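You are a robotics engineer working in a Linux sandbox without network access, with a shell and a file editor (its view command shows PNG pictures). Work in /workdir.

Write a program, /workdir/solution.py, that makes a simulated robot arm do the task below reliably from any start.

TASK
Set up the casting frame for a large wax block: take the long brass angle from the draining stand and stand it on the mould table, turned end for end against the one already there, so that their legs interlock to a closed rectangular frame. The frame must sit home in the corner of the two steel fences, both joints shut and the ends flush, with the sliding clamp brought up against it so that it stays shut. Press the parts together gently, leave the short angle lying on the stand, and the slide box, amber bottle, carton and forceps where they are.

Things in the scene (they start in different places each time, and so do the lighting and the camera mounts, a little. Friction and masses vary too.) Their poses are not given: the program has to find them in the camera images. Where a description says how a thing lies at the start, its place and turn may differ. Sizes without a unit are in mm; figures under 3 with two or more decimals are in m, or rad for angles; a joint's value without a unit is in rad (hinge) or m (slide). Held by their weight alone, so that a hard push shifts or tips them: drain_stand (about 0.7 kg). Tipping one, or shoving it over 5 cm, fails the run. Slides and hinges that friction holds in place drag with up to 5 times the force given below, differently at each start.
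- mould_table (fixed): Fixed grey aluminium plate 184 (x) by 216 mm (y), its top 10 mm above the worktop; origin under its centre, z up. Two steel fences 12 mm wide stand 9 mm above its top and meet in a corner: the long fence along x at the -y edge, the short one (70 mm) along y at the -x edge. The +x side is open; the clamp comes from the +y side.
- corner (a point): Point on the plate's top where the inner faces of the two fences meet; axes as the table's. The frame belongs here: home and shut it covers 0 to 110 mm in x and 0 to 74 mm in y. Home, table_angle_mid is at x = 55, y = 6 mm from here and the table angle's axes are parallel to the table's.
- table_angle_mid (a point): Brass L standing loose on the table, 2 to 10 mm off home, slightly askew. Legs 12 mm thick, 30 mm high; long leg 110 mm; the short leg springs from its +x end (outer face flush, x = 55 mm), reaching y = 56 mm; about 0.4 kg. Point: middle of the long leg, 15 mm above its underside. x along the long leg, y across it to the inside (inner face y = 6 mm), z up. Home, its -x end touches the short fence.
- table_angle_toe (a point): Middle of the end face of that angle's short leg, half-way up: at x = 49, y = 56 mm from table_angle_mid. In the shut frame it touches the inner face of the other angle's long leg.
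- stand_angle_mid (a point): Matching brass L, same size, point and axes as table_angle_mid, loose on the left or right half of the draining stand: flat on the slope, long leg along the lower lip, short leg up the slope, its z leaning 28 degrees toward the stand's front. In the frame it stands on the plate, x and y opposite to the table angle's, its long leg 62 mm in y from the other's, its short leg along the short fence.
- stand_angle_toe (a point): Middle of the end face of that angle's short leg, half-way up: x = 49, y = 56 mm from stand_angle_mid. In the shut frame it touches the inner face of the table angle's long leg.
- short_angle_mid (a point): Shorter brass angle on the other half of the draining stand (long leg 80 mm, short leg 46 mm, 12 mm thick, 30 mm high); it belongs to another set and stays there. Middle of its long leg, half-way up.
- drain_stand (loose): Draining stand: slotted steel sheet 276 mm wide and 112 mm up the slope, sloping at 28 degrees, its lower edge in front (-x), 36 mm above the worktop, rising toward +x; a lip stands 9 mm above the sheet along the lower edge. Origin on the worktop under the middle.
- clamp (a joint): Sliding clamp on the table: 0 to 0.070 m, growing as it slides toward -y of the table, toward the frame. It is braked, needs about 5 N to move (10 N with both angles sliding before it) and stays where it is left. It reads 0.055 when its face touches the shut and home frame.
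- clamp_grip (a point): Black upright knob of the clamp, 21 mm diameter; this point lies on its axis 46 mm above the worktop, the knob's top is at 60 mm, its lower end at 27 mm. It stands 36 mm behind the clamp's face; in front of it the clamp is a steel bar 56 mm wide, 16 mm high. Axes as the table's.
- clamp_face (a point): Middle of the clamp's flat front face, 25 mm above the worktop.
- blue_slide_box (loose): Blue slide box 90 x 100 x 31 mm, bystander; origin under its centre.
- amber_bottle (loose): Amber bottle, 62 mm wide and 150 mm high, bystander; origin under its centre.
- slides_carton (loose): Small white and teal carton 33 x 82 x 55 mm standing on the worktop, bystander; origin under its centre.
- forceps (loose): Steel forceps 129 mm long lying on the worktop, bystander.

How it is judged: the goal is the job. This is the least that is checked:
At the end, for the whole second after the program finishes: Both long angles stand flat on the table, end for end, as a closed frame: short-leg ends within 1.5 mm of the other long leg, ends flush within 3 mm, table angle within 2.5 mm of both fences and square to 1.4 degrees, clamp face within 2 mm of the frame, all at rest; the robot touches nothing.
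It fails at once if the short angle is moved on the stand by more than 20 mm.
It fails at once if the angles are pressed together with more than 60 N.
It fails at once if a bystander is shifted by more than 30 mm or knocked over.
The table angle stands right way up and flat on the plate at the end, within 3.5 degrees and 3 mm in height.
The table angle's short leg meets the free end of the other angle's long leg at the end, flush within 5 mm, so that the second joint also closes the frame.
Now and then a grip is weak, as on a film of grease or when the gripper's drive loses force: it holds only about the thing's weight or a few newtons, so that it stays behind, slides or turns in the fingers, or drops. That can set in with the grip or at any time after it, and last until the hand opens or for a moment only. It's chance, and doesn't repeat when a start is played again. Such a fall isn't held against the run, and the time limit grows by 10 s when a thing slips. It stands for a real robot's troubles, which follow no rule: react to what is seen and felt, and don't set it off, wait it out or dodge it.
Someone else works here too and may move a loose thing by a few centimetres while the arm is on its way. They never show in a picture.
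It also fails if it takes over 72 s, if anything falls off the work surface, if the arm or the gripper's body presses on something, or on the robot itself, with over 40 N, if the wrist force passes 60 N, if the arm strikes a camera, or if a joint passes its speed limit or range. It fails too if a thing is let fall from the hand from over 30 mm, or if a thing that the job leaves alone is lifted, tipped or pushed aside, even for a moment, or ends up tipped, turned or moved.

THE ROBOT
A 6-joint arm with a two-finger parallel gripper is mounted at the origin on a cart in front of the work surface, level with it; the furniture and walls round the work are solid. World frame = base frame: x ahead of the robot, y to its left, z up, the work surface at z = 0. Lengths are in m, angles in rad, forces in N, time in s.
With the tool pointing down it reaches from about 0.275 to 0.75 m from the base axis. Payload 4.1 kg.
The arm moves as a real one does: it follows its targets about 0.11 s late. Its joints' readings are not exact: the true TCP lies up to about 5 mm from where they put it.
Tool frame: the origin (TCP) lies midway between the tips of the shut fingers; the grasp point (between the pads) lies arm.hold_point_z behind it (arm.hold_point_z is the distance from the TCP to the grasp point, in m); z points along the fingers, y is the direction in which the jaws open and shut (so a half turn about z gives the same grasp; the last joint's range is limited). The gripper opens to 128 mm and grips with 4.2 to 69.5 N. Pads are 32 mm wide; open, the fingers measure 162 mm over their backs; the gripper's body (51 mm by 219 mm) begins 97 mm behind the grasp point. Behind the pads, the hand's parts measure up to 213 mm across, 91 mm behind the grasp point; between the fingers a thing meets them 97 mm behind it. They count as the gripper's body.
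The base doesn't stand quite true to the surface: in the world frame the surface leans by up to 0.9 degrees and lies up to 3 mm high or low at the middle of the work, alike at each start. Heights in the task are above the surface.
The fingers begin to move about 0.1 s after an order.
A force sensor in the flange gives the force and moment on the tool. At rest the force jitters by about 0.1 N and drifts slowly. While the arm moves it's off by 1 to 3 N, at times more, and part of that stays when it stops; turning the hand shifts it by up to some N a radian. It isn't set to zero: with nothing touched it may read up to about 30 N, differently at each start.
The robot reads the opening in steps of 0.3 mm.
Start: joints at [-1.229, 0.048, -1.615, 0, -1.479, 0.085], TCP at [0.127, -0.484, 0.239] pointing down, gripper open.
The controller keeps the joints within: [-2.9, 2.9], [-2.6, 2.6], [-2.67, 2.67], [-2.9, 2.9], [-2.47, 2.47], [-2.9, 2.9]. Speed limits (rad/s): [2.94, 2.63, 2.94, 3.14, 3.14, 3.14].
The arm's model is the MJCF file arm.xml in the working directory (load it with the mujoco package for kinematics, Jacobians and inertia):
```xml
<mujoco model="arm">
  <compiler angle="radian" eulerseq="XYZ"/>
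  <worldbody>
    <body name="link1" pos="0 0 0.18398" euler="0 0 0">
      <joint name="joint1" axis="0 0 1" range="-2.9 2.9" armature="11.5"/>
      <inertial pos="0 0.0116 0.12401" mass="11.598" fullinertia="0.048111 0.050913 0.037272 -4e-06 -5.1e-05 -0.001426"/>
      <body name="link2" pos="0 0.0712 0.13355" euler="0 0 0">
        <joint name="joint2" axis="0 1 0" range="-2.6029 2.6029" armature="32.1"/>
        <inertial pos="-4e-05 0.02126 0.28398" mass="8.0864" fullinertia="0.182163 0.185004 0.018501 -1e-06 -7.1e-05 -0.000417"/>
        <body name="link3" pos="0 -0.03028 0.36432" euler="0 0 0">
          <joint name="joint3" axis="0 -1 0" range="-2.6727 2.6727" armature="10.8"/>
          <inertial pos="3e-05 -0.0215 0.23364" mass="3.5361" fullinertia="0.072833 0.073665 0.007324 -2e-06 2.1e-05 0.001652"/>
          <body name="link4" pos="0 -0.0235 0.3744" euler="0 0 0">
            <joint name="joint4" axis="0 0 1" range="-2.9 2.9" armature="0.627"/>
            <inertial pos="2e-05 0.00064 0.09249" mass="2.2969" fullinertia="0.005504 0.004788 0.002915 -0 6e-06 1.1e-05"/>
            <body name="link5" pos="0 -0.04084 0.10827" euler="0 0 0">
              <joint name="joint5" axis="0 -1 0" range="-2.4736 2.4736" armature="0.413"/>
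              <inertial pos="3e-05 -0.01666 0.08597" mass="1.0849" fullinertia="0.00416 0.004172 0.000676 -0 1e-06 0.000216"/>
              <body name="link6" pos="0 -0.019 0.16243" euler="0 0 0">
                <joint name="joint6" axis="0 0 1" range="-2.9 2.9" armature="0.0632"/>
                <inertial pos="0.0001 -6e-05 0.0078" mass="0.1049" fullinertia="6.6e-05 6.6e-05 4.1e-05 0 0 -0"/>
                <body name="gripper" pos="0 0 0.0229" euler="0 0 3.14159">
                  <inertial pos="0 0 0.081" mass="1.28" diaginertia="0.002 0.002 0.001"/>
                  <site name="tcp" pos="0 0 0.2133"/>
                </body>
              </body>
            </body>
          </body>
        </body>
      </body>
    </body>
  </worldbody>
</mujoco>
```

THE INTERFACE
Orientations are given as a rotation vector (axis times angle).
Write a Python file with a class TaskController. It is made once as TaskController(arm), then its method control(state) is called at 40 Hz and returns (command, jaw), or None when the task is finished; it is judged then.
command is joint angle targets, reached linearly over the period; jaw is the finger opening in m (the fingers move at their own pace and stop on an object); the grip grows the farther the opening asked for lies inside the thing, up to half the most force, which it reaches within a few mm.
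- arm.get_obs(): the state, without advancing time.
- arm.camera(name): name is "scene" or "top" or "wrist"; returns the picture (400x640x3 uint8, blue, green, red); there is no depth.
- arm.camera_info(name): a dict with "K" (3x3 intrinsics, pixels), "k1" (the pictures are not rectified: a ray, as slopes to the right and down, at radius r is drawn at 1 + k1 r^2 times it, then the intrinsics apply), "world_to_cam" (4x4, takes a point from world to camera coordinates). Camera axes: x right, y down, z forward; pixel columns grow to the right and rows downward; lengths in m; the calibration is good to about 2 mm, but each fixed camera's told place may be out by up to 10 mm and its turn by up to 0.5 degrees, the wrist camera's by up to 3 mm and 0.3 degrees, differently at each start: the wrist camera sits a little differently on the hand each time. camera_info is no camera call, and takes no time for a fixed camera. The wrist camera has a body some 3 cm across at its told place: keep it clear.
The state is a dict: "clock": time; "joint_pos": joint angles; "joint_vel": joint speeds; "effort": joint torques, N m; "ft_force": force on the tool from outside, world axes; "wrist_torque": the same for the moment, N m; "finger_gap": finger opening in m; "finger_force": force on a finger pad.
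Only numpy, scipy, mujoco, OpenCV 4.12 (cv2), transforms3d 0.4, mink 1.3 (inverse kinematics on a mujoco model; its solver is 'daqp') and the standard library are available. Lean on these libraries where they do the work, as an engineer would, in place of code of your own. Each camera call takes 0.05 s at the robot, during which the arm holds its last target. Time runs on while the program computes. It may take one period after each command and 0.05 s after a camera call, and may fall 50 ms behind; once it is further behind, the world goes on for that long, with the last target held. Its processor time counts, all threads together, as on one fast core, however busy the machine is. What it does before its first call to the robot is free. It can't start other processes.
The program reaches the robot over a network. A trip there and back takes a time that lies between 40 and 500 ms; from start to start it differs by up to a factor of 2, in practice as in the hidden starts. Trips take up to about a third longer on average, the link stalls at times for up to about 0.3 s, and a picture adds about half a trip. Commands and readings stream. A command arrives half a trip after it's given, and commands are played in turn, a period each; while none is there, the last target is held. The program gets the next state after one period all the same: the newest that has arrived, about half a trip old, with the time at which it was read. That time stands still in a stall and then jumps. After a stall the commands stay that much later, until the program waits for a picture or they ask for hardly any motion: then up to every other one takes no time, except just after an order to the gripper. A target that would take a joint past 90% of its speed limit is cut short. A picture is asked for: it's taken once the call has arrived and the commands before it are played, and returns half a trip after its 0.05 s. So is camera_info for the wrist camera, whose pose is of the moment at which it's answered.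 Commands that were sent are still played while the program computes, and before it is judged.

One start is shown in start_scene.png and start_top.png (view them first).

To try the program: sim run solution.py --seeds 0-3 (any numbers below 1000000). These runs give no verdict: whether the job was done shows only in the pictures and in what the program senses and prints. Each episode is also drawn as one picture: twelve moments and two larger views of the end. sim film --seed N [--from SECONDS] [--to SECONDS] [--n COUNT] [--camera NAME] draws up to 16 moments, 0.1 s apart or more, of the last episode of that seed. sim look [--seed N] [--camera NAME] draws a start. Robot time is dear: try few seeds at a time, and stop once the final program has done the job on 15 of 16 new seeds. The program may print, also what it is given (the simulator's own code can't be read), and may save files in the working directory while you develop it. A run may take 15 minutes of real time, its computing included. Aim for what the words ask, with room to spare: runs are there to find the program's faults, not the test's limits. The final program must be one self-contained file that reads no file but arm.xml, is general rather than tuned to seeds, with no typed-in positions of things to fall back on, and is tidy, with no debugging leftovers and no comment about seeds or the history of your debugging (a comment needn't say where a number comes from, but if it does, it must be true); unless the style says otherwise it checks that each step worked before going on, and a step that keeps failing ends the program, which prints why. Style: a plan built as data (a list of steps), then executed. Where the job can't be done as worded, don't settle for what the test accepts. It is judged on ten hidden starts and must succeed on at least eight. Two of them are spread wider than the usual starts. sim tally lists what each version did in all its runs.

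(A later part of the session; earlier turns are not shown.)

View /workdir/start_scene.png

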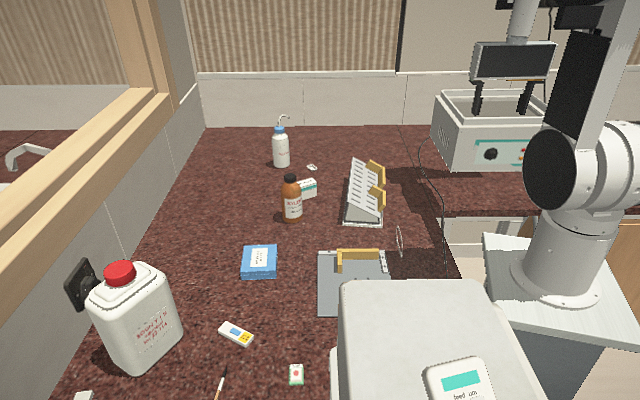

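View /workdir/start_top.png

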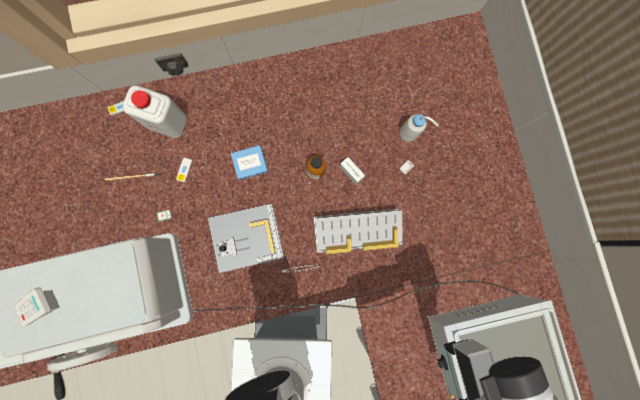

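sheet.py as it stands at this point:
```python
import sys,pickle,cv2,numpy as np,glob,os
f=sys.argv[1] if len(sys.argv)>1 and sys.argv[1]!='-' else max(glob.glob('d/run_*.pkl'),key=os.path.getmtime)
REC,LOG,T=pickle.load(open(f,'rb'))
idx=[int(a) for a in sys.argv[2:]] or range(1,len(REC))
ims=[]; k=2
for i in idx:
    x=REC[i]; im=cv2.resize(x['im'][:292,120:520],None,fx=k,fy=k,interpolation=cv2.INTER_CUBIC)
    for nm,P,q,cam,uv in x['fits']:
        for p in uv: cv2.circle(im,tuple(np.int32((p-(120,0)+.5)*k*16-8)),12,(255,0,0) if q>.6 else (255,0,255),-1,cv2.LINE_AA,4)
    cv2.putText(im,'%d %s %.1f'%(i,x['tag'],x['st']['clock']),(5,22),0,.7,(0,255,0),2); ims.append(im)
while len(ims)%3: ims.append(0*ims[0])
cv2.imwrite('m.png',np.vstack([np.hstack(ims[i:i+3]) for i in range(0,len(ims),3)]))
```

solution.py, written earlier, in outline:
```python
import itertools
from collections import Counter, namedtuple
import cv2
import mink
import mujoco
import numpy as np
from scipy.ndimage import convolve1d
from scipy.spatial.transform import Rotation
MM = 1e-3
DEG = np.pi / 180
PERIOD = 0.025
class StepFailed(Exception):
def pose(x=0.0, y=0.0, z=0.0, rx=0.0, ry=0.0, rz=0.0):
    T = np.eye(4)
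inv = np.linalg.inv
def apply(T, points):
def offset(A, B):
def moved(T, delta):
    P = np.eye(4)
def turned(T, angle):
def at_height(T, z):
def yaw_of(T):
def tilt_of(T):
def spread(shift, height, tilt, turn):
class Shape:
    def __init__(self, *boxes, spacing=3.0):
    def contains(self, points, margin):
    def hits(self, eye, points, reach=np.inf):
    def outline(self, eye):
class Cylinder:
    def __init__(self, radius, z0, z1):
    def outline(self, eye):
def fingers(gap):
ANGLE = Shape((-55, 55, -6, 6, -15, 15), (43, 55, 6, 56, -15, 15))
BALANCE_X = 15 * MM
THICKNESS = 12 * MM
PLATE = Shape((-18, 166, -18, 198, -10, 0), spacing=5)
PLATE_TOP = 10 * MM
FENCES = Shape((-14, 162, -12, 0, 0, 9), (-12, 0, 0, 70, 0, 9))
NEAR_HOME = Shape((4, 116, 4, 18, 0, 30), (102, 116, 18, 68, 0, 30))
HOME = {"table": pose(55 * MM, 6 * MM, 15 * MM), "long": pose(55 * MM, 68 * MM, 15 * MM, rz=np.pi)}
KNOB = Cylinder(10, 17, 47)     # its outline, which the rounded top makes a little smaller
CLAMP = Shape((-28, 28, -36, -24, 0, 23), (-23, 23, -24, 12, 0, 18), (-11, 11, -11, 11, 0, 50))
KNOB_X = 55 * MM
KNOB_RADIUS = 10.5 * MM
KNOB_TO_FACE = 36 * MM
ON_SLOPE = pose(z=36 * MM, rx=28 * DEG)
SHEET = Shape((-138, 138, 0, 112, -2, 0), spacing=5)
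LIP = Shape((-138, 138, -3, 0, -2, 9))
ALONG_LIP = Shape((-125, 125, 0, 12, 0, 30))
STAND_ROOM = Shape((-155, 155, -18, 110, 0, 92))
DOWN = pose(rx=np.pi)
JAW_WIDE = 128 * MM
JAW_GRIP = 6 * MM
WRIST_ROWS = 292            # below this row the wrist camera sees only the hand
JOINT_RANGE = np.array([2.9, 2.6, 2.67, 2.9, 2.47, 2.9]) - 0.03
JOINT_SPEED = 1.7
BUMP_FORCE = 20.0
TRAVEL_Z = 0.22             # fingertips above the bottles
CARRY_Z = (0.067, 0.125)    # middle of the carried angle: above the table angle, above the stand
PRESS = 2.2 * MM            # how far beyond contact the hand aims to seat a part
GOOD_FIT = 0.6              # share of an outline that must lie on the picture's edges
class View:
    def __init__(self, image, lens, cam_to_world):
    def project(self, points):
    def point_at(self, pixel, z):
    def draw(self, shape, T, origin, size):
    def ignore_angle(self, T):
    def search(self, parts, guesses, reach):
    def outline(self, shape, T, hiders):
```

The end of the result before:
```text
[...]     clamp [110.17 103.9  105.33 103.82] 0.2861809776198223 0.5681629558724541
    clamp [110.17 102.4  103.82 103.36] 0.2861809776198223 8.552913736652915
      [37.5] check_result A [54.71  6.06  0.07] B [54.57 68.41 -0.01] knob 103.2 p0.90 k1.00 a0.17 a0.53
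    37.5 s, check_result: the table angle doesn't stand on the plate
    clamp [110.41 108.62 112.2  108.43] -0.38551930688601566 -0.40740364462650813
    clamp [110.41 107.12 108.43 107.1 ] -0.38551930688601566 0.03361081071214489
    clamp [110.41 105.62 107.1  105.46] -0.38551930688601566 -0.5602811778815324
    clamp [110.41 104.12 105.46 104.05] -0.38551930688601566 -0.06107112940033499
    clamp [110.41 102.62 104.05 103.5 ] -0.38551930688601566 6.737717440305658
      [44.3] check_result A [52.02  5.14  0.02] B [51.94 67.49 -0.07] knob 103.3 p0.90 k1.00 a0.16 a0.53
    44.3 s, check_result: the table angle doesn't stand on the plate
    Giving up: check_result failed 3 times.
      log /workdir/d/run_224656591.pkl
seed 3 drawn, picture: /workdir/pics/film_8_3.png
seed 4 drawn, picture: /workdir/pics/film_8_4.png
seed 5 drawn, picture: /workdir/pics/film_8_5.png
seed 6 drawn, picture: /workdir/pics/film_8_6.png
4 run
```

```bash
cd /workdir; sim film --seed 4 --from 14.6 --to 17.6 --n 16 --camera scene; sim film --seed 5 --from 14.7 --to 16.3 --n 12 --camera scene; sim film --seed 6 --from 24 --to 31 --n 12 --camera wrist
cat > tr.py <<'E'
import sys,pickle
from solution import *
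exec(open('kin.py').read())
np.set_printoptions(precision=1)
REC,LOG,T=pickle.load(open(sys.argv[1],'rb')); a,b,k=map(float,sys.argv[2:5]); W=inv(T) if len(sys.argv)>5 else np.eye(4); f0=None
for i,(tag,st,q,j) in enumerate(LOG):
    if a<=st['clock']<=b and i%int(k)==0:
        if f0 is None: f0=st['ft_force']
        print(tag[:6],'%.2f'%st['clock'],(W@fk(q))[:3,3]*1000,(W@fk(st['joint_pos']))[:3,3]*1000,W[:3,:3]@(st['ft_force']-f0),'%.1f %.1f %.1f'%(j*1e3,st['finger_gap']*1e3,st['finger_force']))
E
mv tr.py trace_.py; python trace_.py d/run_224656322.pkl 13.3 17.6 3; python trace_.py d/run_224656486.pkl 33 36.6 4 t
```

```text
picture: /workdir/pics/part_0_4.png
picture: /workdir/pics/part_1_5.png
picture: /workdir/pics/part_2_6.png
pick_l 13.37 [ 426.4 -291.8   81.5] [ 427.7 -292.9   87.5] [0. 0. 0.] 34.0 34.0 0.0
pick_l 13.44 [ 428.9 -292.8   79.4] [ 426.7 -292.3   85.1] [ 0.7 -0.2  0.3] 34.0 34.0 0.0
pick_l 13.52 [ 432.7 -294.4   75.9] [ 426.  -291.9   82.7] [ 0.1 -0.9 -0.2] 34.0 34.0 0.0
pick_l 13.59 [ 435.7 -295.6   72.1] [ 426.8 -293.1   81.1] [-0.7 -0.1 -0.1] 34.0 34.0 0.0
pick_l 13.67 [ 437.8 -296.4   68.1] [ 430.2 -294.9   79.1] [-0.8  0.1  0.9] 34.0 34.0 0.0
pick_l 13.74 [ 439.7 -297.2   64.1] [ 434.5 -295.4   75.4] [ 0.3 -1.7  0.1] 34.0 34.0 0.0
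pick_l 13.82 [ 441.6 -298.    60.1] [ 437.4 -295.2   69.9] [ 1.5 -1.5 -0.7] 34.0 34.0 0.0
pick_l 13.89 [ 443.4 -298.7   56.4] [ 438.7 -295.7   64.6] [ 0.8 -0.2 -0.7] 34.0 34.0 0.0
pick_l 13.97 [ 444.5 -299.2   54. ] [ 439.7 -297.    60.3] [-0.  -0.3 -0.3] 34.0 34.0 0.0
pick_l 14.04 [ 444.9 -299.3   53.3] [ 441.5 -298.1   57.1] [0.5 0.4 0.3] 34.0 34.0 0.0
pick_l 14.12 [ 444.9 -299.3   53.3] [ 443.2 -299.    54.4] [ 0.9 -0.4 -0.7] 34.0 34.0 0.0
pick_l 14.19 [ 444.9 -299.3   53.3] [ 444.  -299.2   52.5] [ 0.7 -0.6 -0.6] 34.0 34.0 0.0
pick_l 14.25 [ 444.9 -299.3   53.3] [ 444.2 -299.2   52.1] [ 0.6 -0.4 -1. ] 6.0 34.0 0.0
pick_l 14.34 [ 444.9 -299.3   53.3] [ 444.7 -299.4   53. ] [-0.4 -0.9 -0.8] 6.0 34.0 0.0
pick_l 14.42 [ 444.9 -299.3   53.3] [ 445.2 -299.7   54. ] [ 0.8 -0.5 -0.3] 6.0 31.5 0.0
pick_l 14.49 [ 444.9 -299.3   53.3] [ 445.3 -299.7   54.4] [-1.9 -0.6 -1.3] 6.0 19.5 0.7
pick_l 14.57 [ 444.9 -299.3   53.3] [ 445.3 -299.7   54.4] [-1.8  0.5  3.4] 6.0 11.8 34.7
pick_l 14.64 [ 444.9 -299.3   53.3] [ 445.3 -299.7   54.4] [-2.6  0.9  3.6] 6.0 11.8 34.7
pick_l 14.72 [ 444.9 -299.3   53.3] [ 445.3 -299.7   54.4] [-3.7  0.7  6.7] 6.0 11.8 34.8
pick_l 14.79 [ 444.9 -299.3   53.3] [ 445.4 -299.7   54.4] [-4.9  2.1 10.9] 6.0 11.8 34.8
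carry_ 14.93 [ 444.9 -299.3   53.3] [ 445.4 -299.8   54.4] [-4.8  2.2 10.7] 6.0 11.8 34.8
carry_ 15.02 [ 444.6 -299.2   53.9] [ 445.4 -299.8   54.4] [-5.   1.8 10.7] 6.0 11.8 34.8
carry_ 15.07 [ 443.5 -298.7   56.2] [ 445.4 -299.8   54.4] [-4.9  2.  10.7] 6.0 11.8 34.8
carry_ 15.17 [ 441.7 -298.    60. ] [ 445.4 -299.7   54.4] [-1.6  0.1  4.1] 6.0 11.8 34.7
carry_ 15.24 [ 439.8 -297.2   64. ] [ 444.3 -298.6   54.5] [ 1.  -1.9 -5.1] 6.0 11.8 34.7
carry_ 15.32 [ 437.2 -296.3   67.7] [ 441.9 -296.8   55.9] [ 1.1 -0.6 -5.1] 6.0 11.8 34.7
carry_ 15.38 [ 430.8 -294.    70.1] [ 440.1 -296.1   59.4] [ 1.  -0.3 -4.4] 6.0 11.8 34.7
carry_ 15.45 [ 419.  -290.1   70.6] [ 438.4 -295.7   64.2] [ 0.7 -0.5 -3.2] 6.0 11.8 34.7
carry_ 15.54 [ 405.  -285.5   70.3] [ 431.7 -292.9   68.8] [ 1.1 -2.6 -4.3] 6.0 11.8 34.7
carry_ 15.61 [ 390.9 -280.8   69.9] [ 422.  -289.2   70.5] [ 0.3  0.3 -5. ] 6.0 11.8 34.7
carry_ 15.69 [ 377.1 -276.    69.6] [ 409.  -286.3   73.4] [-1.6 -1.  -3.1] 6.0 11.8 34.7
carry_ 15.77 [ 367.6 -269.1   69.3] [ 398.1 -284.6   75.2] [-0.5 -2.1 -4. ] 6.0 11.8 34.7
carry_ 15.84 [ 367.4 -257.4   69. ] [ 387.3 -281.5   74.7] [ 0.9 -2.  -4.9] 6.0 11.8 34.7
carry_ 15.91 [ 373.2 -242.7   68.7] [ 376.7 -276.6   72.7] [-0.  -2.6 -5.5] 6.0 11.8 34.7
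carry_ 15.98 [ 379.9 -227.7   68.4] [ 371.  -268.2   70.1] [-0.7 -4.5 -6. ] 6.0 11.8 34.7
carry_ 15.98 [ 386.6 -212.6   68.2] [ 371.  -268.2   70.1] [-0.7 -4.5 -6. ] 6.0 11.8 34.7
carry_ 16.12 [ 393.3 -197.5   67.9] [ 375.2 -242.6   66.6] [ 2.6  1.1 -7.1] 6.0 11.8 34.7
carry_ 16.22 [ 400.  -182.4   67.6] [ 377.4 -233.    68. ] [-0.5 -3.2 -5.9] 6.0 11.8 34.7
carry_ 16.28 [ 406.7 -167.3   67.4] [ 381.9 -224.    69.3] [-0.6 -2.8 -5.1] 6.0 11.8 34.7
carry_ 16.37 [ 413.4 -152.3   67.1] [ 389.5 -208.4   70. ] [ 1.8 -2.6 -6. ] 6.0 11.8 34.7
carry_ 16.44 [ 420.1 -137.2   66.8] [ 396.4 -192.6   69.7] [ 1.4 -1.9 -5. ] 6.0 11.8 34.7
carry_ 16.51 [ 426.8 -122.1   66.6] [ 402.3 -178.8   69.4] [ 0.9 -1.8 -5.4] 6.0 11.8 34.7
carry_ 16.59 [ 429.  -117.1   66.5] [ 409.5 -161.9   69. ] [ 1.9 -7.  -6. ] 6.0 11.8 34.7
carry_ 16.67 [ 422.3 -132.2   66.7] [ 415.9 -146.7   68.6] [ 1.7 -3.9 -4.9] 6.0 11.8 34.7
carry_ 16.73 [ 415.6 -147.2   67. ] [ 421.1 -135.    68.4] [ 0.8 -2.9 -6.9] 6.0 11.8 34.7
carry_ 16.82 [ 408.9 -162.3   67.3] [ 428.7 -118.4   68.1] [ 2.2  2.9 -3.9] 6.0 11.8 34.7
carry_ 16.89 [ 402.2 -177.4   67.5] [ 428.2 -120.5   67.7] [ 2.2  2.  -4.7] 6.0 11.8 34.7
carry_ 16.96 [ 395.5 -192.5   67.8] [ 422.8 -133.    67.5] [ 1.6 -0.7 -3.7] 6.0 11.8 34.7
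carry_ 17.03 [ 388.9 -207.6   68.1] [ 415.  -150.3   67.7] [ 4.6 -2.2 -4. ] 6.0 11.8 34.7
carry_ 17.12 [ 382.2 -222.6   68.3] [ 406.7 -168.4   68.3] [-1.  -3.  -5.6] 6.0 11.8 34.7
carry_ 17.19 [ 375.5 -237.7   68.6] [ 400.1 -183.9   68.9] [ 1.9 -1.2 -3.7] 6.0 11.8 34.7
carry_ 17.27 [ 369.  -252.7   68.9] [ 393.2 -199.    69.2] [ 0.6 -2.7 -4.5] 6.0 11.8 34.7
carry_ 17.34 [ 366.5 -265.7   69.2] [ 386.4 -214.    69.5] [ 2.  -0.6 -3.7] 6.0 11.8 34.7
carry_ 17.42 [ 373.1 -274.1   69.5] [ 379.7 -229.1   69.8] [ 1.3 -2.6 -4.4] 6.0 11.8 34.7
carry_ 17.49 [ 386.2 -279.3   69.8] [ 373.1 -244.2   70.1] [ 2.4 -1.5 -5. ] 6.0 11.8 34.7
find_l 17.57 [ 395.6 -282.4   70.1] [ 368.3 -259.    70.1] [-0.9 -1.  -3.6] 128.0 11.8 34.7
check_ 33.05 [104.7 103.5  83.8] [67.4 90.8 90.6] [0. 0. 0.] 30.0 41.7 0.0
check_ 33.16 [120.  108.4  79.1] [85.4 96.8 86.4] [-2.  -0.3 -1.5] 30.0 31.2 0.0
check_ 33.25 [124.9 110.   70.7] [103.2 102.6  83.7] [0.  1.2 0.4] 30.0 30.2 0.0
check_ 33.36 [125.  110.   60.8] [121.7 108.5  78.5] [ 0.7 -0.8  1.7] 30.0 30.0 0.0
check_ 33.45 [125.  110.   50.8] [128.1 110.4  70.2] [1.7 0.6 0.5] 30.0 30.0 0.0
check_ 33.55 [125.  110.   40.8] [125.  109.7  59.6] [ 0.4 -0.3  1.3] 30.0 30.0 0.0
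check_ 33.65 [125.  110.   30.8] [122.4 109.2  51.4] [-0.1  1.9  0.3] 30.0 30.0 0.0
check_ 33.75 [125.  110.   20.8] [124.1 109.7  43.7] [0.6 0.5 0.6] 30.0 30.0 0.0
check_ 33.85 [125.  110.   11.3] [125.8 110.1  33.7] [-0.5  3.2 -0.1] 30.0 30.0 0.0
check_ 33.95 [125.  110.    6.5] [125.3 110.1  22. ] [-0.2  0.7 -0.8] 30.0 30.0 0.0
check_ 34.06 [125. 110.   6.] [124.  109.9  10.4] [ 0.9  0.3 -0.6] 30.0 30.0 0.0
check_ 34.14 [125. 110.   6.] [123.  109.7   5. ] [ 0.2  0.6 -0.8] 30.0 30.0 0.0
check_ 34.25 [125. 110.   6.] [123.5 109.8   4.2] [ 0.1  1.3 -0.3] 30.0 30.0 0.0
check_ 34.35 [125. 110.   6.] [124.6 110.    5.7] [ 0.4  1.3 -0. ] 30.0 30.0 0.0
check_ 34.52 [125.  110.    5.9] [125.5 110.2   6.9] [-0.3  1.4 -0.4] 30.0 30.0 0.0
check_ 34.61 [125.  110.    5.2] [125.5 110.2   6.9] [-0.   1.1 -0.3] 30.0 30.0 0.0
check_ 34.71 [125.  110.    4.2] [125.6 110.2   6.8] [-0.1  1.3 -0.4] 30.0 30.0 0.0
check_ 34.81 [125.  110.    3.4] [125.8 110.3   6. ] [0.1 1.6 0.1] 30.0 30.0 0.0
check_ 34.91 [125. 110.   3.] [125.7 110.3   4.8] [-0.1  1.1  0.2] 30.0 30.0 0.0
check_ 35.01 [125. 110.   3.] [125.2 110.2   3.4] [-0.7  1.7  2.8] 30.0 30.0 2.3
check_ 35.11 [125. 110.   3.] [125.2 110.1   3.4] [-4.4  3.  15.4] 30.0 30.0 7.8
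check_ 35.20 [125. 110.   3.] [125.2 110.2   3.4] [-4.4  2.8 15.5] 30.0 30.0 7.9
check_ 35.31 [125. 110.   3.] [125.2 110.1   3.4] [-4.9  2.7 15.6] 30.0 30.0 7.9
check_ 35.47 [125.  110.    4.2] [125.2 110.2   3.4] [-4.3  2.9 15.6] 30.0 30.0 7.9
check_ 35.58 [125.  110.   10.7] [125.2 110.1   3.4] [-3.3  2.9 12.7] 30.0 30.0 6.5
check_ 35.67 [125.  110.   20.5] [124.6 110.    3.9] [ 1.3  0.7 -0.2] 30.0 30.0 0.0
check_ 35.76 [125.  110.   30.5] [122.6 109.4   8.3] [-0.2  0.6 -1.3] 30.0 30.0 0.0
check_ 35.86 [125.  110.   40.5] [123.6 109.6  19.3] [-0.6 -0.2 -2.2] 30.0 30.0 0.0
check_ 35.96 [125.  110.   50.5] [125.8 110.   32.3] [-0.3  1.9  0.9] 30.0 30.0 0.0
check_ 36.07 [125.  110.   60.5] [126.4 110.   44.2] [-0.   1.   0.3] 30.0 30.0 0.0
check_ 36.17 [125.  110.   70.5] [125.6 109.8  53.2] [-0.6  1.4 -0.8] 30.0 30.0 0.0
check_ 36.27 [125.  110.   80.5] [125.  109.5  62.2] [ 0.4  1.2 -0.2] 30.0 30.0 0.0
check_ 36.38 [125.  110.   90.4] [124.9 109.6  72.8] [ 0.1  1.8 -0.7] 30.0 30.0 0.0
check_ 36.48 [125. 110.  98.] [125.1 109.7  83. ] [-0.3  0.1  0.2] 30.0 30.0 0.0
check_ 36.56 [125. 110. 100.] [125.3 109.8  91.4] [-0.3  1.5 -0.3] 30.0 30.0 0.0
```

View /workdir/pics/part_1_5.png

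View /workdir/pics/part_2_6.png

```bash
cd /workdir; python trace_.py d/run_224656591.pkl 22.8 29.8 5 t; python sheet.py d/run_224656322.pkl 5 6 7 8 9 10
```

View /workdir/m.png

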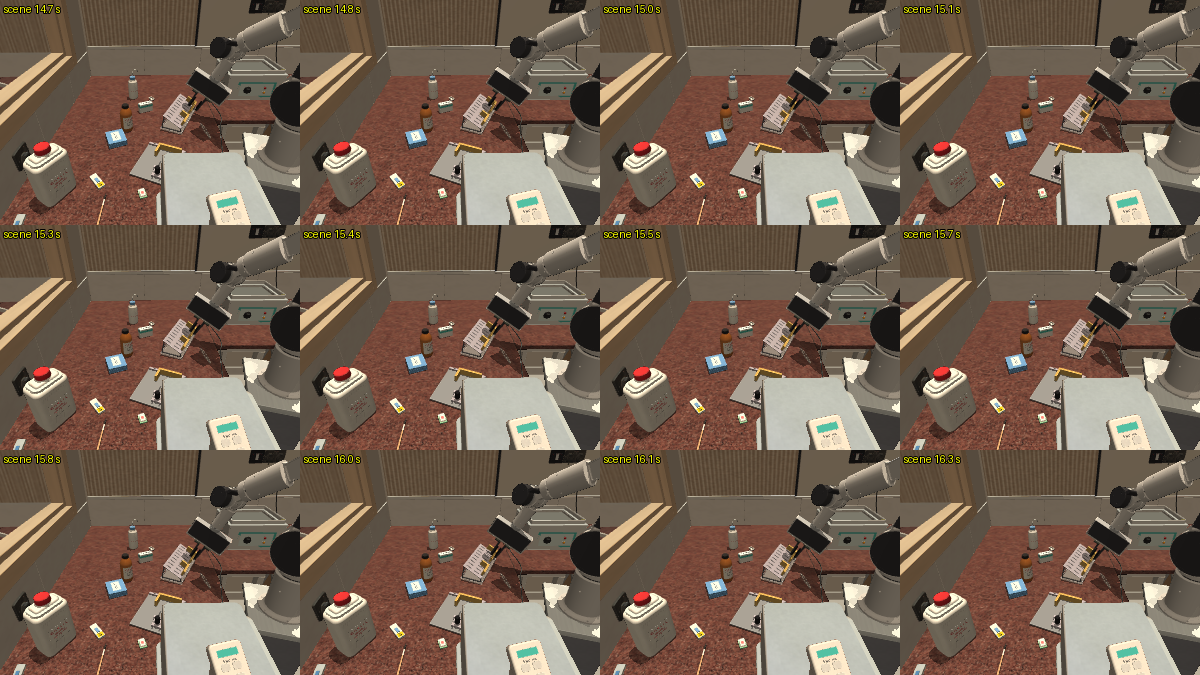

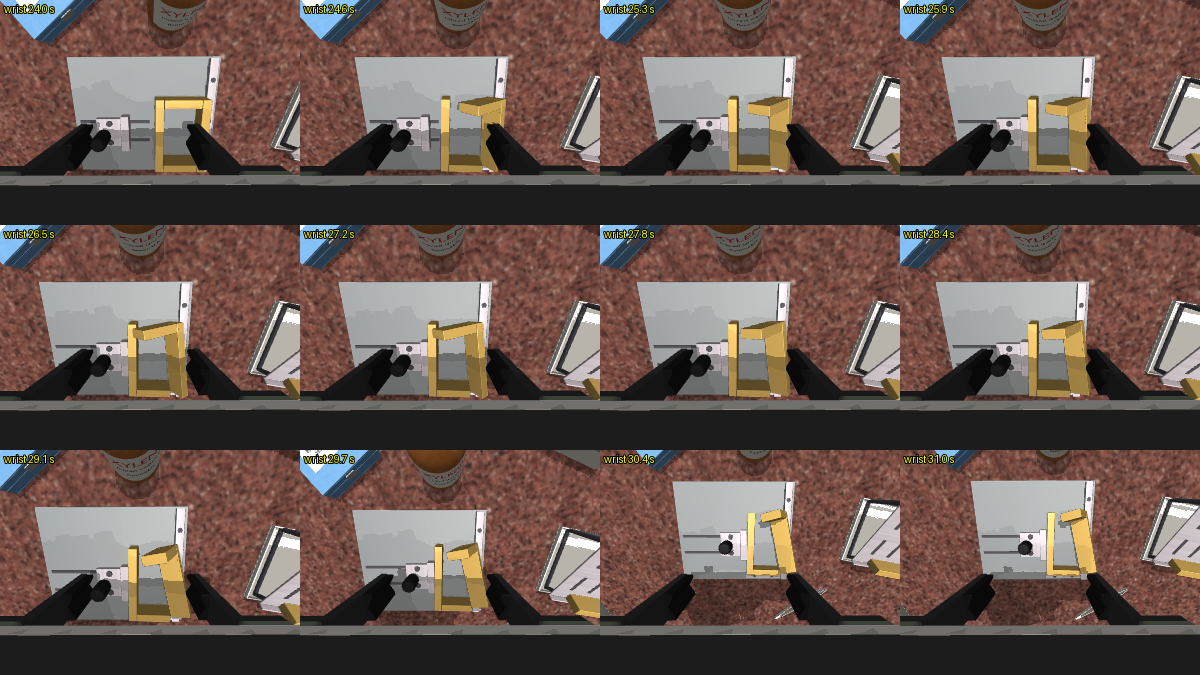

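```text
close_ 22.86 [ 60.1 109.5  39.2] [ 60.1 108.9  51.6] [0. 0. 0.] 128.0 128.0 0.0
close_ 22.98 [ 60.1 109.5  32.2] [ 59.8 109.3  42.8] [-2.1 -0.8  1.9] 128.0 128.0 0.0
close_ 23.12 [ 60.1 109.5  31.4] [ 59.2 109.2  36.7] [-2.4 -1.7  0.6] 128.0 128.0 0.0
close_ 23.23 [ 60.1 108.8  31.4] [ 59.6 109.3  33.1] [-1.2 -2.5  1.5] 128.0 128.0 0.0
close_ 23.36 [ 60.1 105.7  31.4] [ 59.8 109.4  31.7] [-2.1 -2.5  1.3] 128.0 128.0 0.0
close_ 23.49 [ 60.1 102.   31.3] [ 60.4 108.   31.7] [-2.4 -1.9  1.4] 128.0 128.0 0.0
close_ 23.61 [60.1 98.2 31.3] [ 60.5 104.5  31.5] [-1.4 -2.3  1.9] 128.0 128.0 0.0
close_ 23.73 [60.1 94.5 31.3] [ 60.4 102.3  31.3] [-2.3 10.2 -1.3] 128.0 128.0 6.1
close_ 23.86 [60.1 90.7 31.3] [60.4 99.1 31.3] [-1.7 11.  -1.6] 128.0 128.3 6.1
close_ 23.99 [60.1 87.  31.3] [60.4 95.1 31.3] [-1.1 10.8 -1.9] 128.0 128.3 6.1
close_ 24.11 [60.1 83.2 31.3] [60.4 91.6 31.3] [-1.1 15.2 -0.3] 128.0 128.3 8.6
close_ 24.23 [60.  79.5 31.3] [60.5 89.6 31.7] [-4.3 22.2  3.6] 128.0 128.0 12.7
close_ 24.36 [60.  75.7 31.3] [60.5 86.  31.7] [-1.4 18.   4.1] 128.0 128.0 11.6
close_ 24.48 [60.  72.  31.3] [60.5 81.4 31.7] [-1.1 12.3 -0.9] 128.0 128.0 8.3
close_ 24.62 [60.  68.2 31.3] [60.5 77.1 31.5] [-1.6 13.9  2.4] 128.0 128.0 6.9
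close_ 24.73 [60.  64.5 31.3] [60.5 73.5 31.5] [-2.8 11.6  2.1] 128.0 128.0 6.5
close_ 24.87 [60.  60.7 31.3] [60.5 69.4 31.5] [-0.9 10.3  1.3] 128.0 128.3 6.2
close_ 24.99 [60.  57.9 31.3] [60.5 65.6 31.5] [-0.7 10.2  1.9] 128.0 128.3 6.1
close_ 25.11 [60.  57.4 31.3] [60.5 62.3 31.5] [-1.1 11.2  2.7] 128.0 128.3 6.1
close_ 25.23 [60.  57.4 31.3] [60.5 60.3 31.6] [-1.6 10.7  2.3] 128.0 128.3 6.0
close_ 25.37 [60.  57.4 31.3] [60.5 60.2 31.6] [-1.4 10.8  2.6] 128.0 128.3 6.0
close_ 25.55 [60.  57.3 31.3] [60.5 60.2 31.6] [-1.5 10.6  2.3] 128.0 128.3 5.9
close_ 25.68 [60.  55.9 31.3] [60.5 60.2 31.6] [-1.5 10.7  2.4] 128.0 128.3 6.0
close_ 25.80 [60.  54.4 31.3] [60.5 59.7 31.5] [-1.4 11.3  2.9] 128.0 128.3 6.3
close_ 25.93 [60.  52.9 31.3] [60.6 58.5 31.6] [-1.8 13.5  1.7] 128.0 128.3 7.7
close_ 26.01 [60.  51.8 31.3] [60.6 57.5 31.6] [-2.  13.6  1.9] 128.0 128.3 7.8
close_ 26.18 [60.  51.7 31.3] [60.6 55.8 31.6] [-1.5 13.8  1.3] 128.0 128.3 7.9
close_ 26.29 [60.  51.7 31.3] [60.6 55.3 31.6] [-1.6 15.8  1.8] 128.0 128.3 8.8
close_ 26.43 [60.  51.7 31.3] [60.6 55.2 31.6] [-1.5 16.   1.8] 128.0 128.3 8.9
close_ 26.62 [60.  50.8 31.3] [60.6 55.2 31.6] [-2.  16.1  1.6] 128.0 128.3 8.9
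close_ 26.73 [60.  50.2 31.3] [60.6 55.2 31.6] [-1.5 16.8  1.9] 128.0 128.3 9.3
close_ 26.87 [60.  50.2 31.3] [60.6 54.6 31.5] [-1.9 18.9  1.9] 128.0 128.3 10.3
close_ 26.99 [60.  50.2 31.3] [60.6 54.4 31.5] [-1.9 18.9  1.3] 128.0 128.3 10.3
close_ 27.18 [60.  49.9 31.3] [60.6 54.4 31.5] [-1.8 19.1  1.5] 128.0 128.3 10.3
close_ 27.31 [60.  48.7 31.3] [60.6 54.4 31.5] [-1.8 19.1  1.8] 128.0 128.3 10.4
close_ 27.43 [60.  48.7 31.3] [60.6 53.8 31.5] [-1.9 19.4  1.2] 128.0 128.3 10.5
close_ 27.56 [60.  48.7 31.3] [60.6 52.8 31.5] [-1.9 14.   2.3] 128.0 128.3 7.6
close_ 27.74 [60.  48.7 31.3] [60.6 52.2 31.5] [-2.7 13.1  3.5] 128.0 128.3 8.2
close_ 27.87 [60.  47.5 31.3] [60.6 52.2 31.5] [-2.7 13.1  3.3] 128.0 128.3 8.2
close_ 27.99 [60.  47.2 31.3] [60.6 51.9 31.5] [-2.3 13.8  3.1] 128.0 128.3 8.4
close_ 28.12 [60.  47.2 31.3] [60.6 50.8 31.5] [-2.5 12.5  3.1] 128.0 128.3 7.6
close_ 28.25 [60.  47.2 31.3] [60.6 50.6 31.5] [-2.3 12.   3.2] 128.0 128.3 7.3
close_ 28.43 [60.  46.6 31.3] [60.6 50.6 31.5] [-2.  12.2  3.2] 128.0 128.3 7.3
close_ 28.56 [60.  45.7 31.3] [60.6 50.5 31.5] [-2.2 12.5  3.6] 128.0 128.3 7.2
close_ 28.69 [60.  45.7 31.3] [60.6 49.4 31.5] [-2.3 11.5  2.3] 128.0 128.3 6.8
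close_ 28.81 [60.  45.7 31.3] [60.5 49.  31.5] [-2.  11.4  2.5] 128.0 128.3 6.8
close_ 28.99 [60.  45.8 31.3] [60.5 49.  31.5] [-2.  11.2  2.5] 128.0 128.3 6.8
close_ 29.13 [60.  47.9 31.3] [60.5 49.  31.5] [-1.9 11.4  2.5] 128.0 128.3 6.8
close_ 29.24 [60.  52.3 32.7] [60.5 49.1 31.5] [-2.1  8.7  1.9] 128.0 128.3 5.7
close_ 29.38 [60.  54.  45.3] [60.3 49.8 31.8] [-1.7 -2.1  0.7] 128.0 128.0 0.0
close_ 29.50 [60.  54.  59.1] [57.9 52.5 35.2] [-1.8 -1.9  0.8] 128.0 128.0 0.0
close_ 29.62 [60.  54.  61.3] [58.8 53.8 50.7] [-1.  -2.4 -0.4] 128.0 128.0 0.0
check_ 29.75 [60.  53.9 62.3] [63.8 54.4 65.1] [-0.5 -2.   3. ] 128.0 128.0 0.0
```

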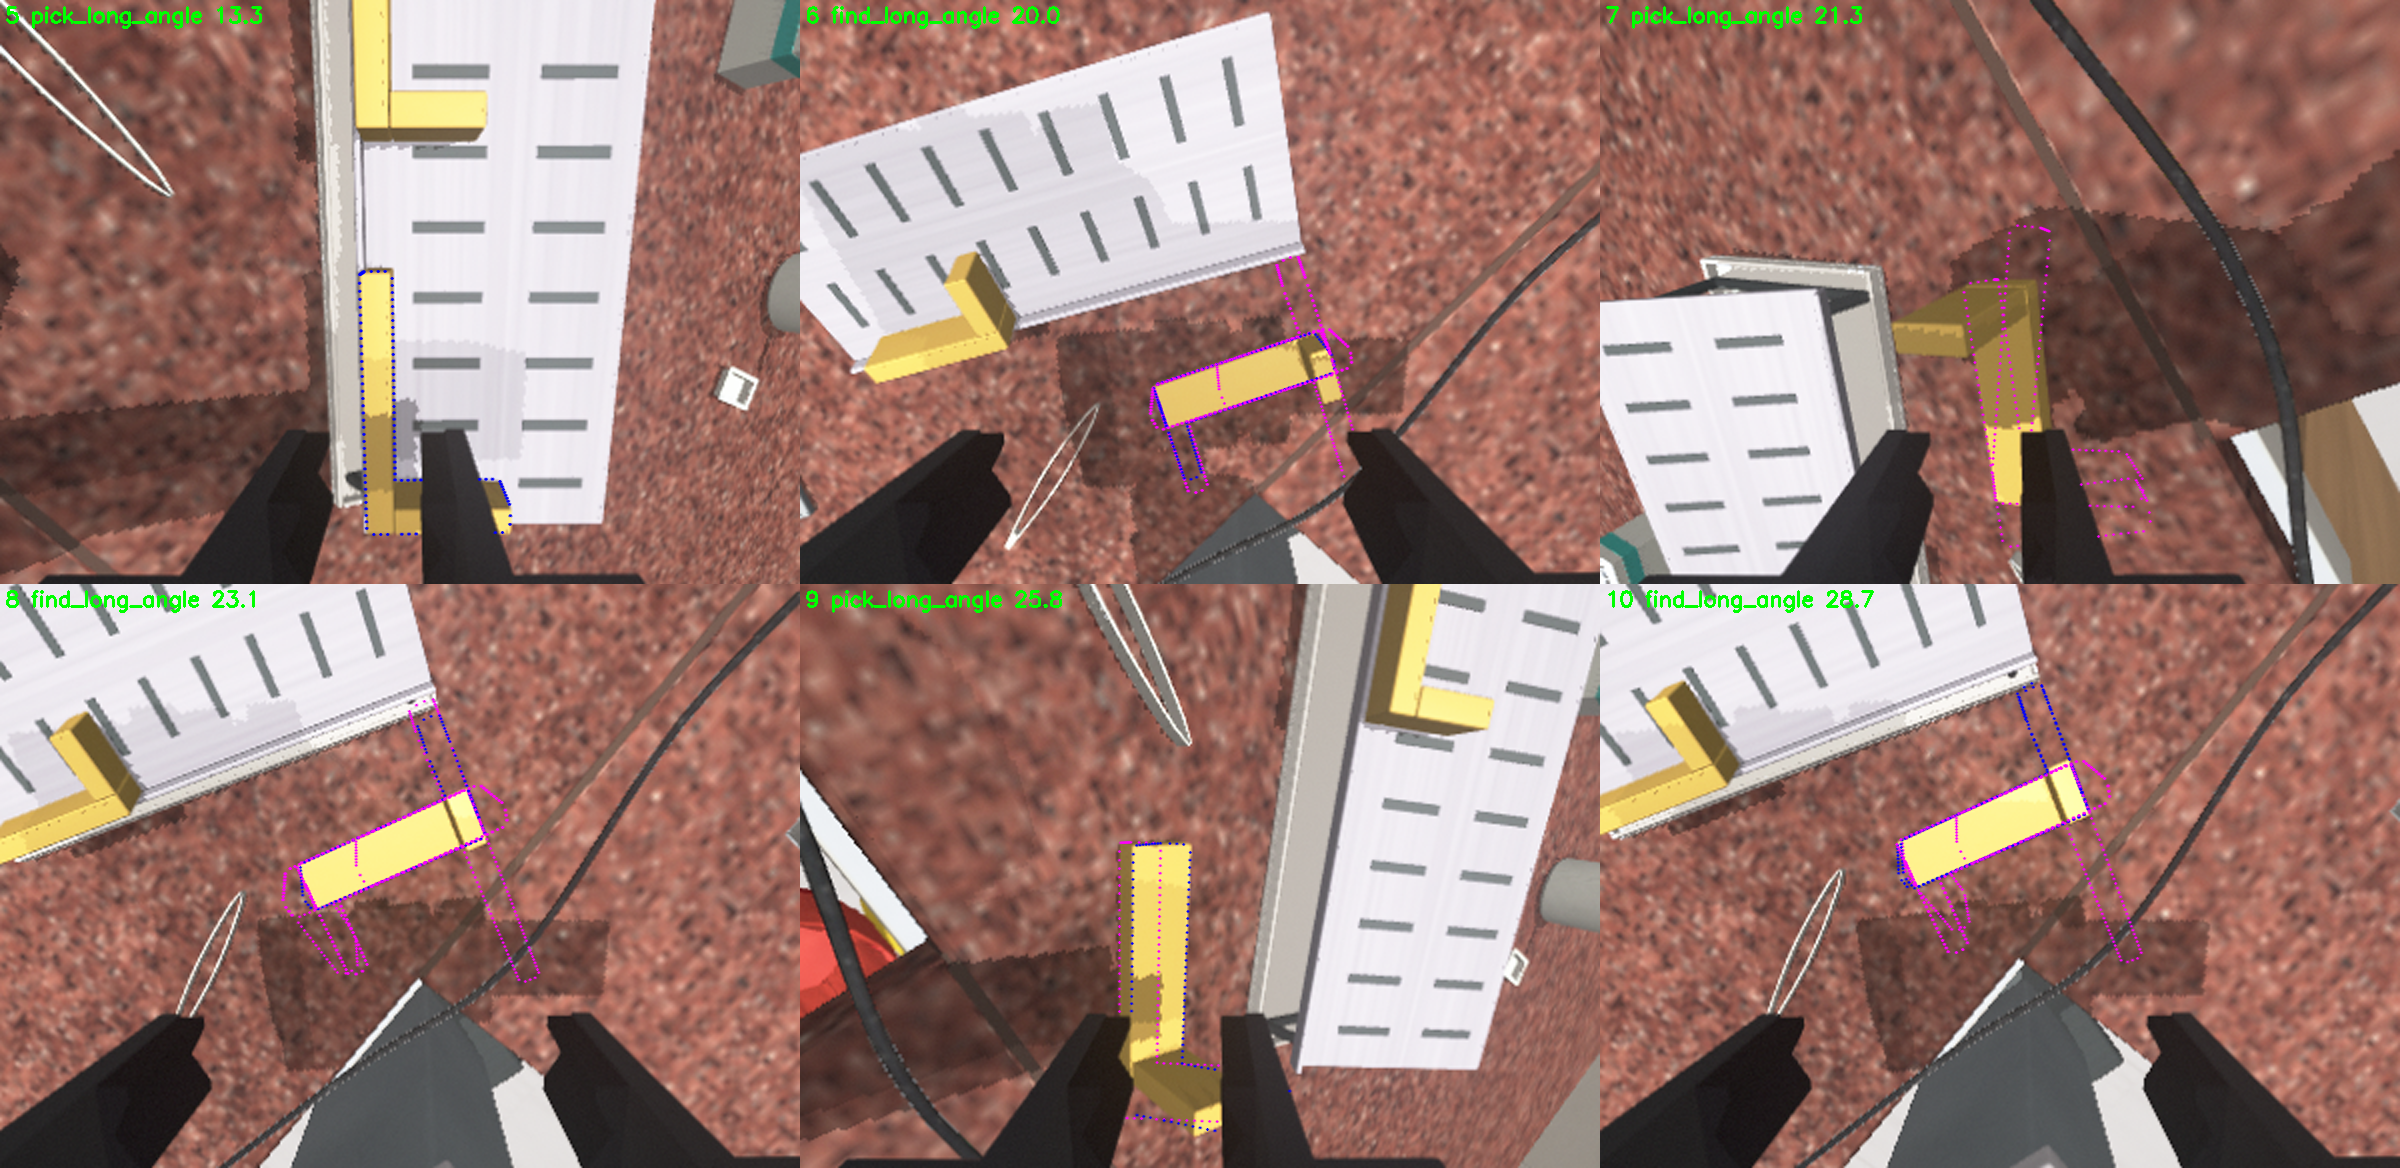

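```bash
cd /workdir; cat > t9.py <<'E'
from solution import *
import pickle,glob
np.set_printoptions(precision=2,suppress=True,linewidth=170)
def show(T): return np.r_[T[:3,3]*1000,Rotation.from_matrix(T[:3,:3]).as_euler('xyz',degrees=True)].round(2)
def chans(im):
    b,g,r=cv2.split(im.astype(np.float32))
    return [g-b,200*(g-b)/(g+20),200*(g-b)/(g+b+20)*1.5,np.minimum(g-b,60)*2]
for f in sorted(glob.glob('d/run_*.pkl')):
    REC,LOG,T=pickle.load(open(f,'rb')); print(f)
    for x in REC[1:8]:
        if not x['fits']: continue
        pl=[k for k in x['fits'] if k[0]=='plate']; an=[k for k in x['fits'] if k[0]=='angle']
        if not an or an[0][2]<.75: continue
        v=View(x['im'],x['lens'],an[0][3]); tcp=an[0][3]@inv(x['mount']); hand=(fingers(x['st']['finger_gap']),tcp)
        if x['tag'] in('calibrate','seat_table_angle','check_table_angle'):
            o=[]
            for c in chans(x['im']):
                v.contrast['brass']=c; P,q=v.fit(ANGLE,'brass',an[0][1],spread(10,6,1,4),[(FENCES,pl[0][1]),hand]); o.append(show(inv(pl[0][1])@P)[[0,1,2]])
            print(' ',x['tag'][:6],*o)
        elif x['tag'][:4] in('find','pick'):
            o=[]
            for c in chans(x['im']):
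                v.contrast['brass']=c; P,q=v.fit(ANGLE,'brass',an[0][1],spread(10,6,1,4),[(LIP,an[0][1]@pose(0,-.006,-.015)),hand]); o.append(show(P)[[2,3,4]])
            print(' ',x['tag'][:6],*o)
E
python t9.py
```

```text
d/run_224583528.pkl
  calibr [62.66 10.26 12.74] [62.72 10.48 14.2 ] [62.81 10.67 15.12] [62.73 10.52 14.26]
  seat_t [61.77 11.22 13.78] [62.17 10.97 15.21] [62.14 11.   15.02] [62.05 11.11 15.28]
  check_ [55.54  5.69 14.03] [55.67  5.81 15.04] [55.65  5.71 14.57] [55.71  6.01 15.94]
  find_l [51.33 26.52 -1.4 ] [52.1  26.72 -1.36] [51.84 26.54 -1.41] [52.73 26.66 -1.29]
  pick_l [52.32 26.86 -1.37] [52.7  27.08 -1.32] [52.52 26.9  -1.32] [52.87 27.31 -1.26]
d/run_224656322.pkl
  calibr [64.05  6.62  2.24] [62.88  8.64 12.76] [62.96  8.53 12.19] [62.96  8.8  13.69]
  seat_t [61.49  9.69 12.36] [62.2   9.35 14.4 ] [62.19  9.39 14.16] [62.01  9.5  14.12]
  check_ [55.4   5.78 14.51] [55.4   5.76 14.85] [55.4   5.7  14.52] [55.41  5.84 15.38]
  find_l [49.1  27.61 -1.35] [49.52 27.49 -1.28] [49.31 27.49 -1.39] [50.53 27.61 -1.04]
  pick_l [54.64 27.03 -2.14] [55.43 27.5  -1.9 ] [55.18 27.33 -1.91] [55.96 27.61 -1.81]
  find_l [21.05 -0.23 -0.58] [20.82 -0.22 -0.39] [20.41 -0.19 -0.47] [22.02 -0.31 -0.23]
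d/run_224656486.pkl
  calibr [59.11  9.2  13.65] [59.08  9.13 13.43] [59.1   9.1  13.27] [59.08  9.15 13.56]
  seat_t [58.42  9.68 14.45] [58.62  9.62 15.31] [58.57  9.65 15.12] [58.65  9.62 15.44]
  check_ [55.19  6.11 14.76] [55.23  6.06 14.66] [55.24  6.01 14.42] [55.19  6.09 14.85]
  find_l [48.96 26.95 -1.78] [49.02 27.44 -1.64] [48.64 27.31 -1.77] [50.09 27.58 -1.5 ]
  pick_l [50.81 27.52 -1.9 ] [51.24 27.66 -1.77] [50.99 27.53 -1.85] [51.94 27.73 -1.7 ]
d/run_224656591.pkl
  calibr [65.7   9.67 11.68] [65.43  9.77 12.77] [65.46  9.69 12.42] [65.53  9.79 12.8 ]
  seat_t [64.37 10.75 12.96] [64.8  10.51 14.38] [64.76 10.53 14.13] [64.68 10.64 14.22]
  check_ [55.19  5.71 14.42] [55.27  5.77 15.12] [55.28  5.71 14.77] [55.32  5.86 15.77]
  find_l [49.8  27.03 -2.22] [49.49 27.32 -2.2 ] [48.84 27.19 -2.23] [50.92 27.6  -1.9 ]
  pick_l [56.52 26.81 -2.  ] [56.76 27.23 -1.94] [56.56 27.08 -1.96] [57.21 27.4  -1.91]
```

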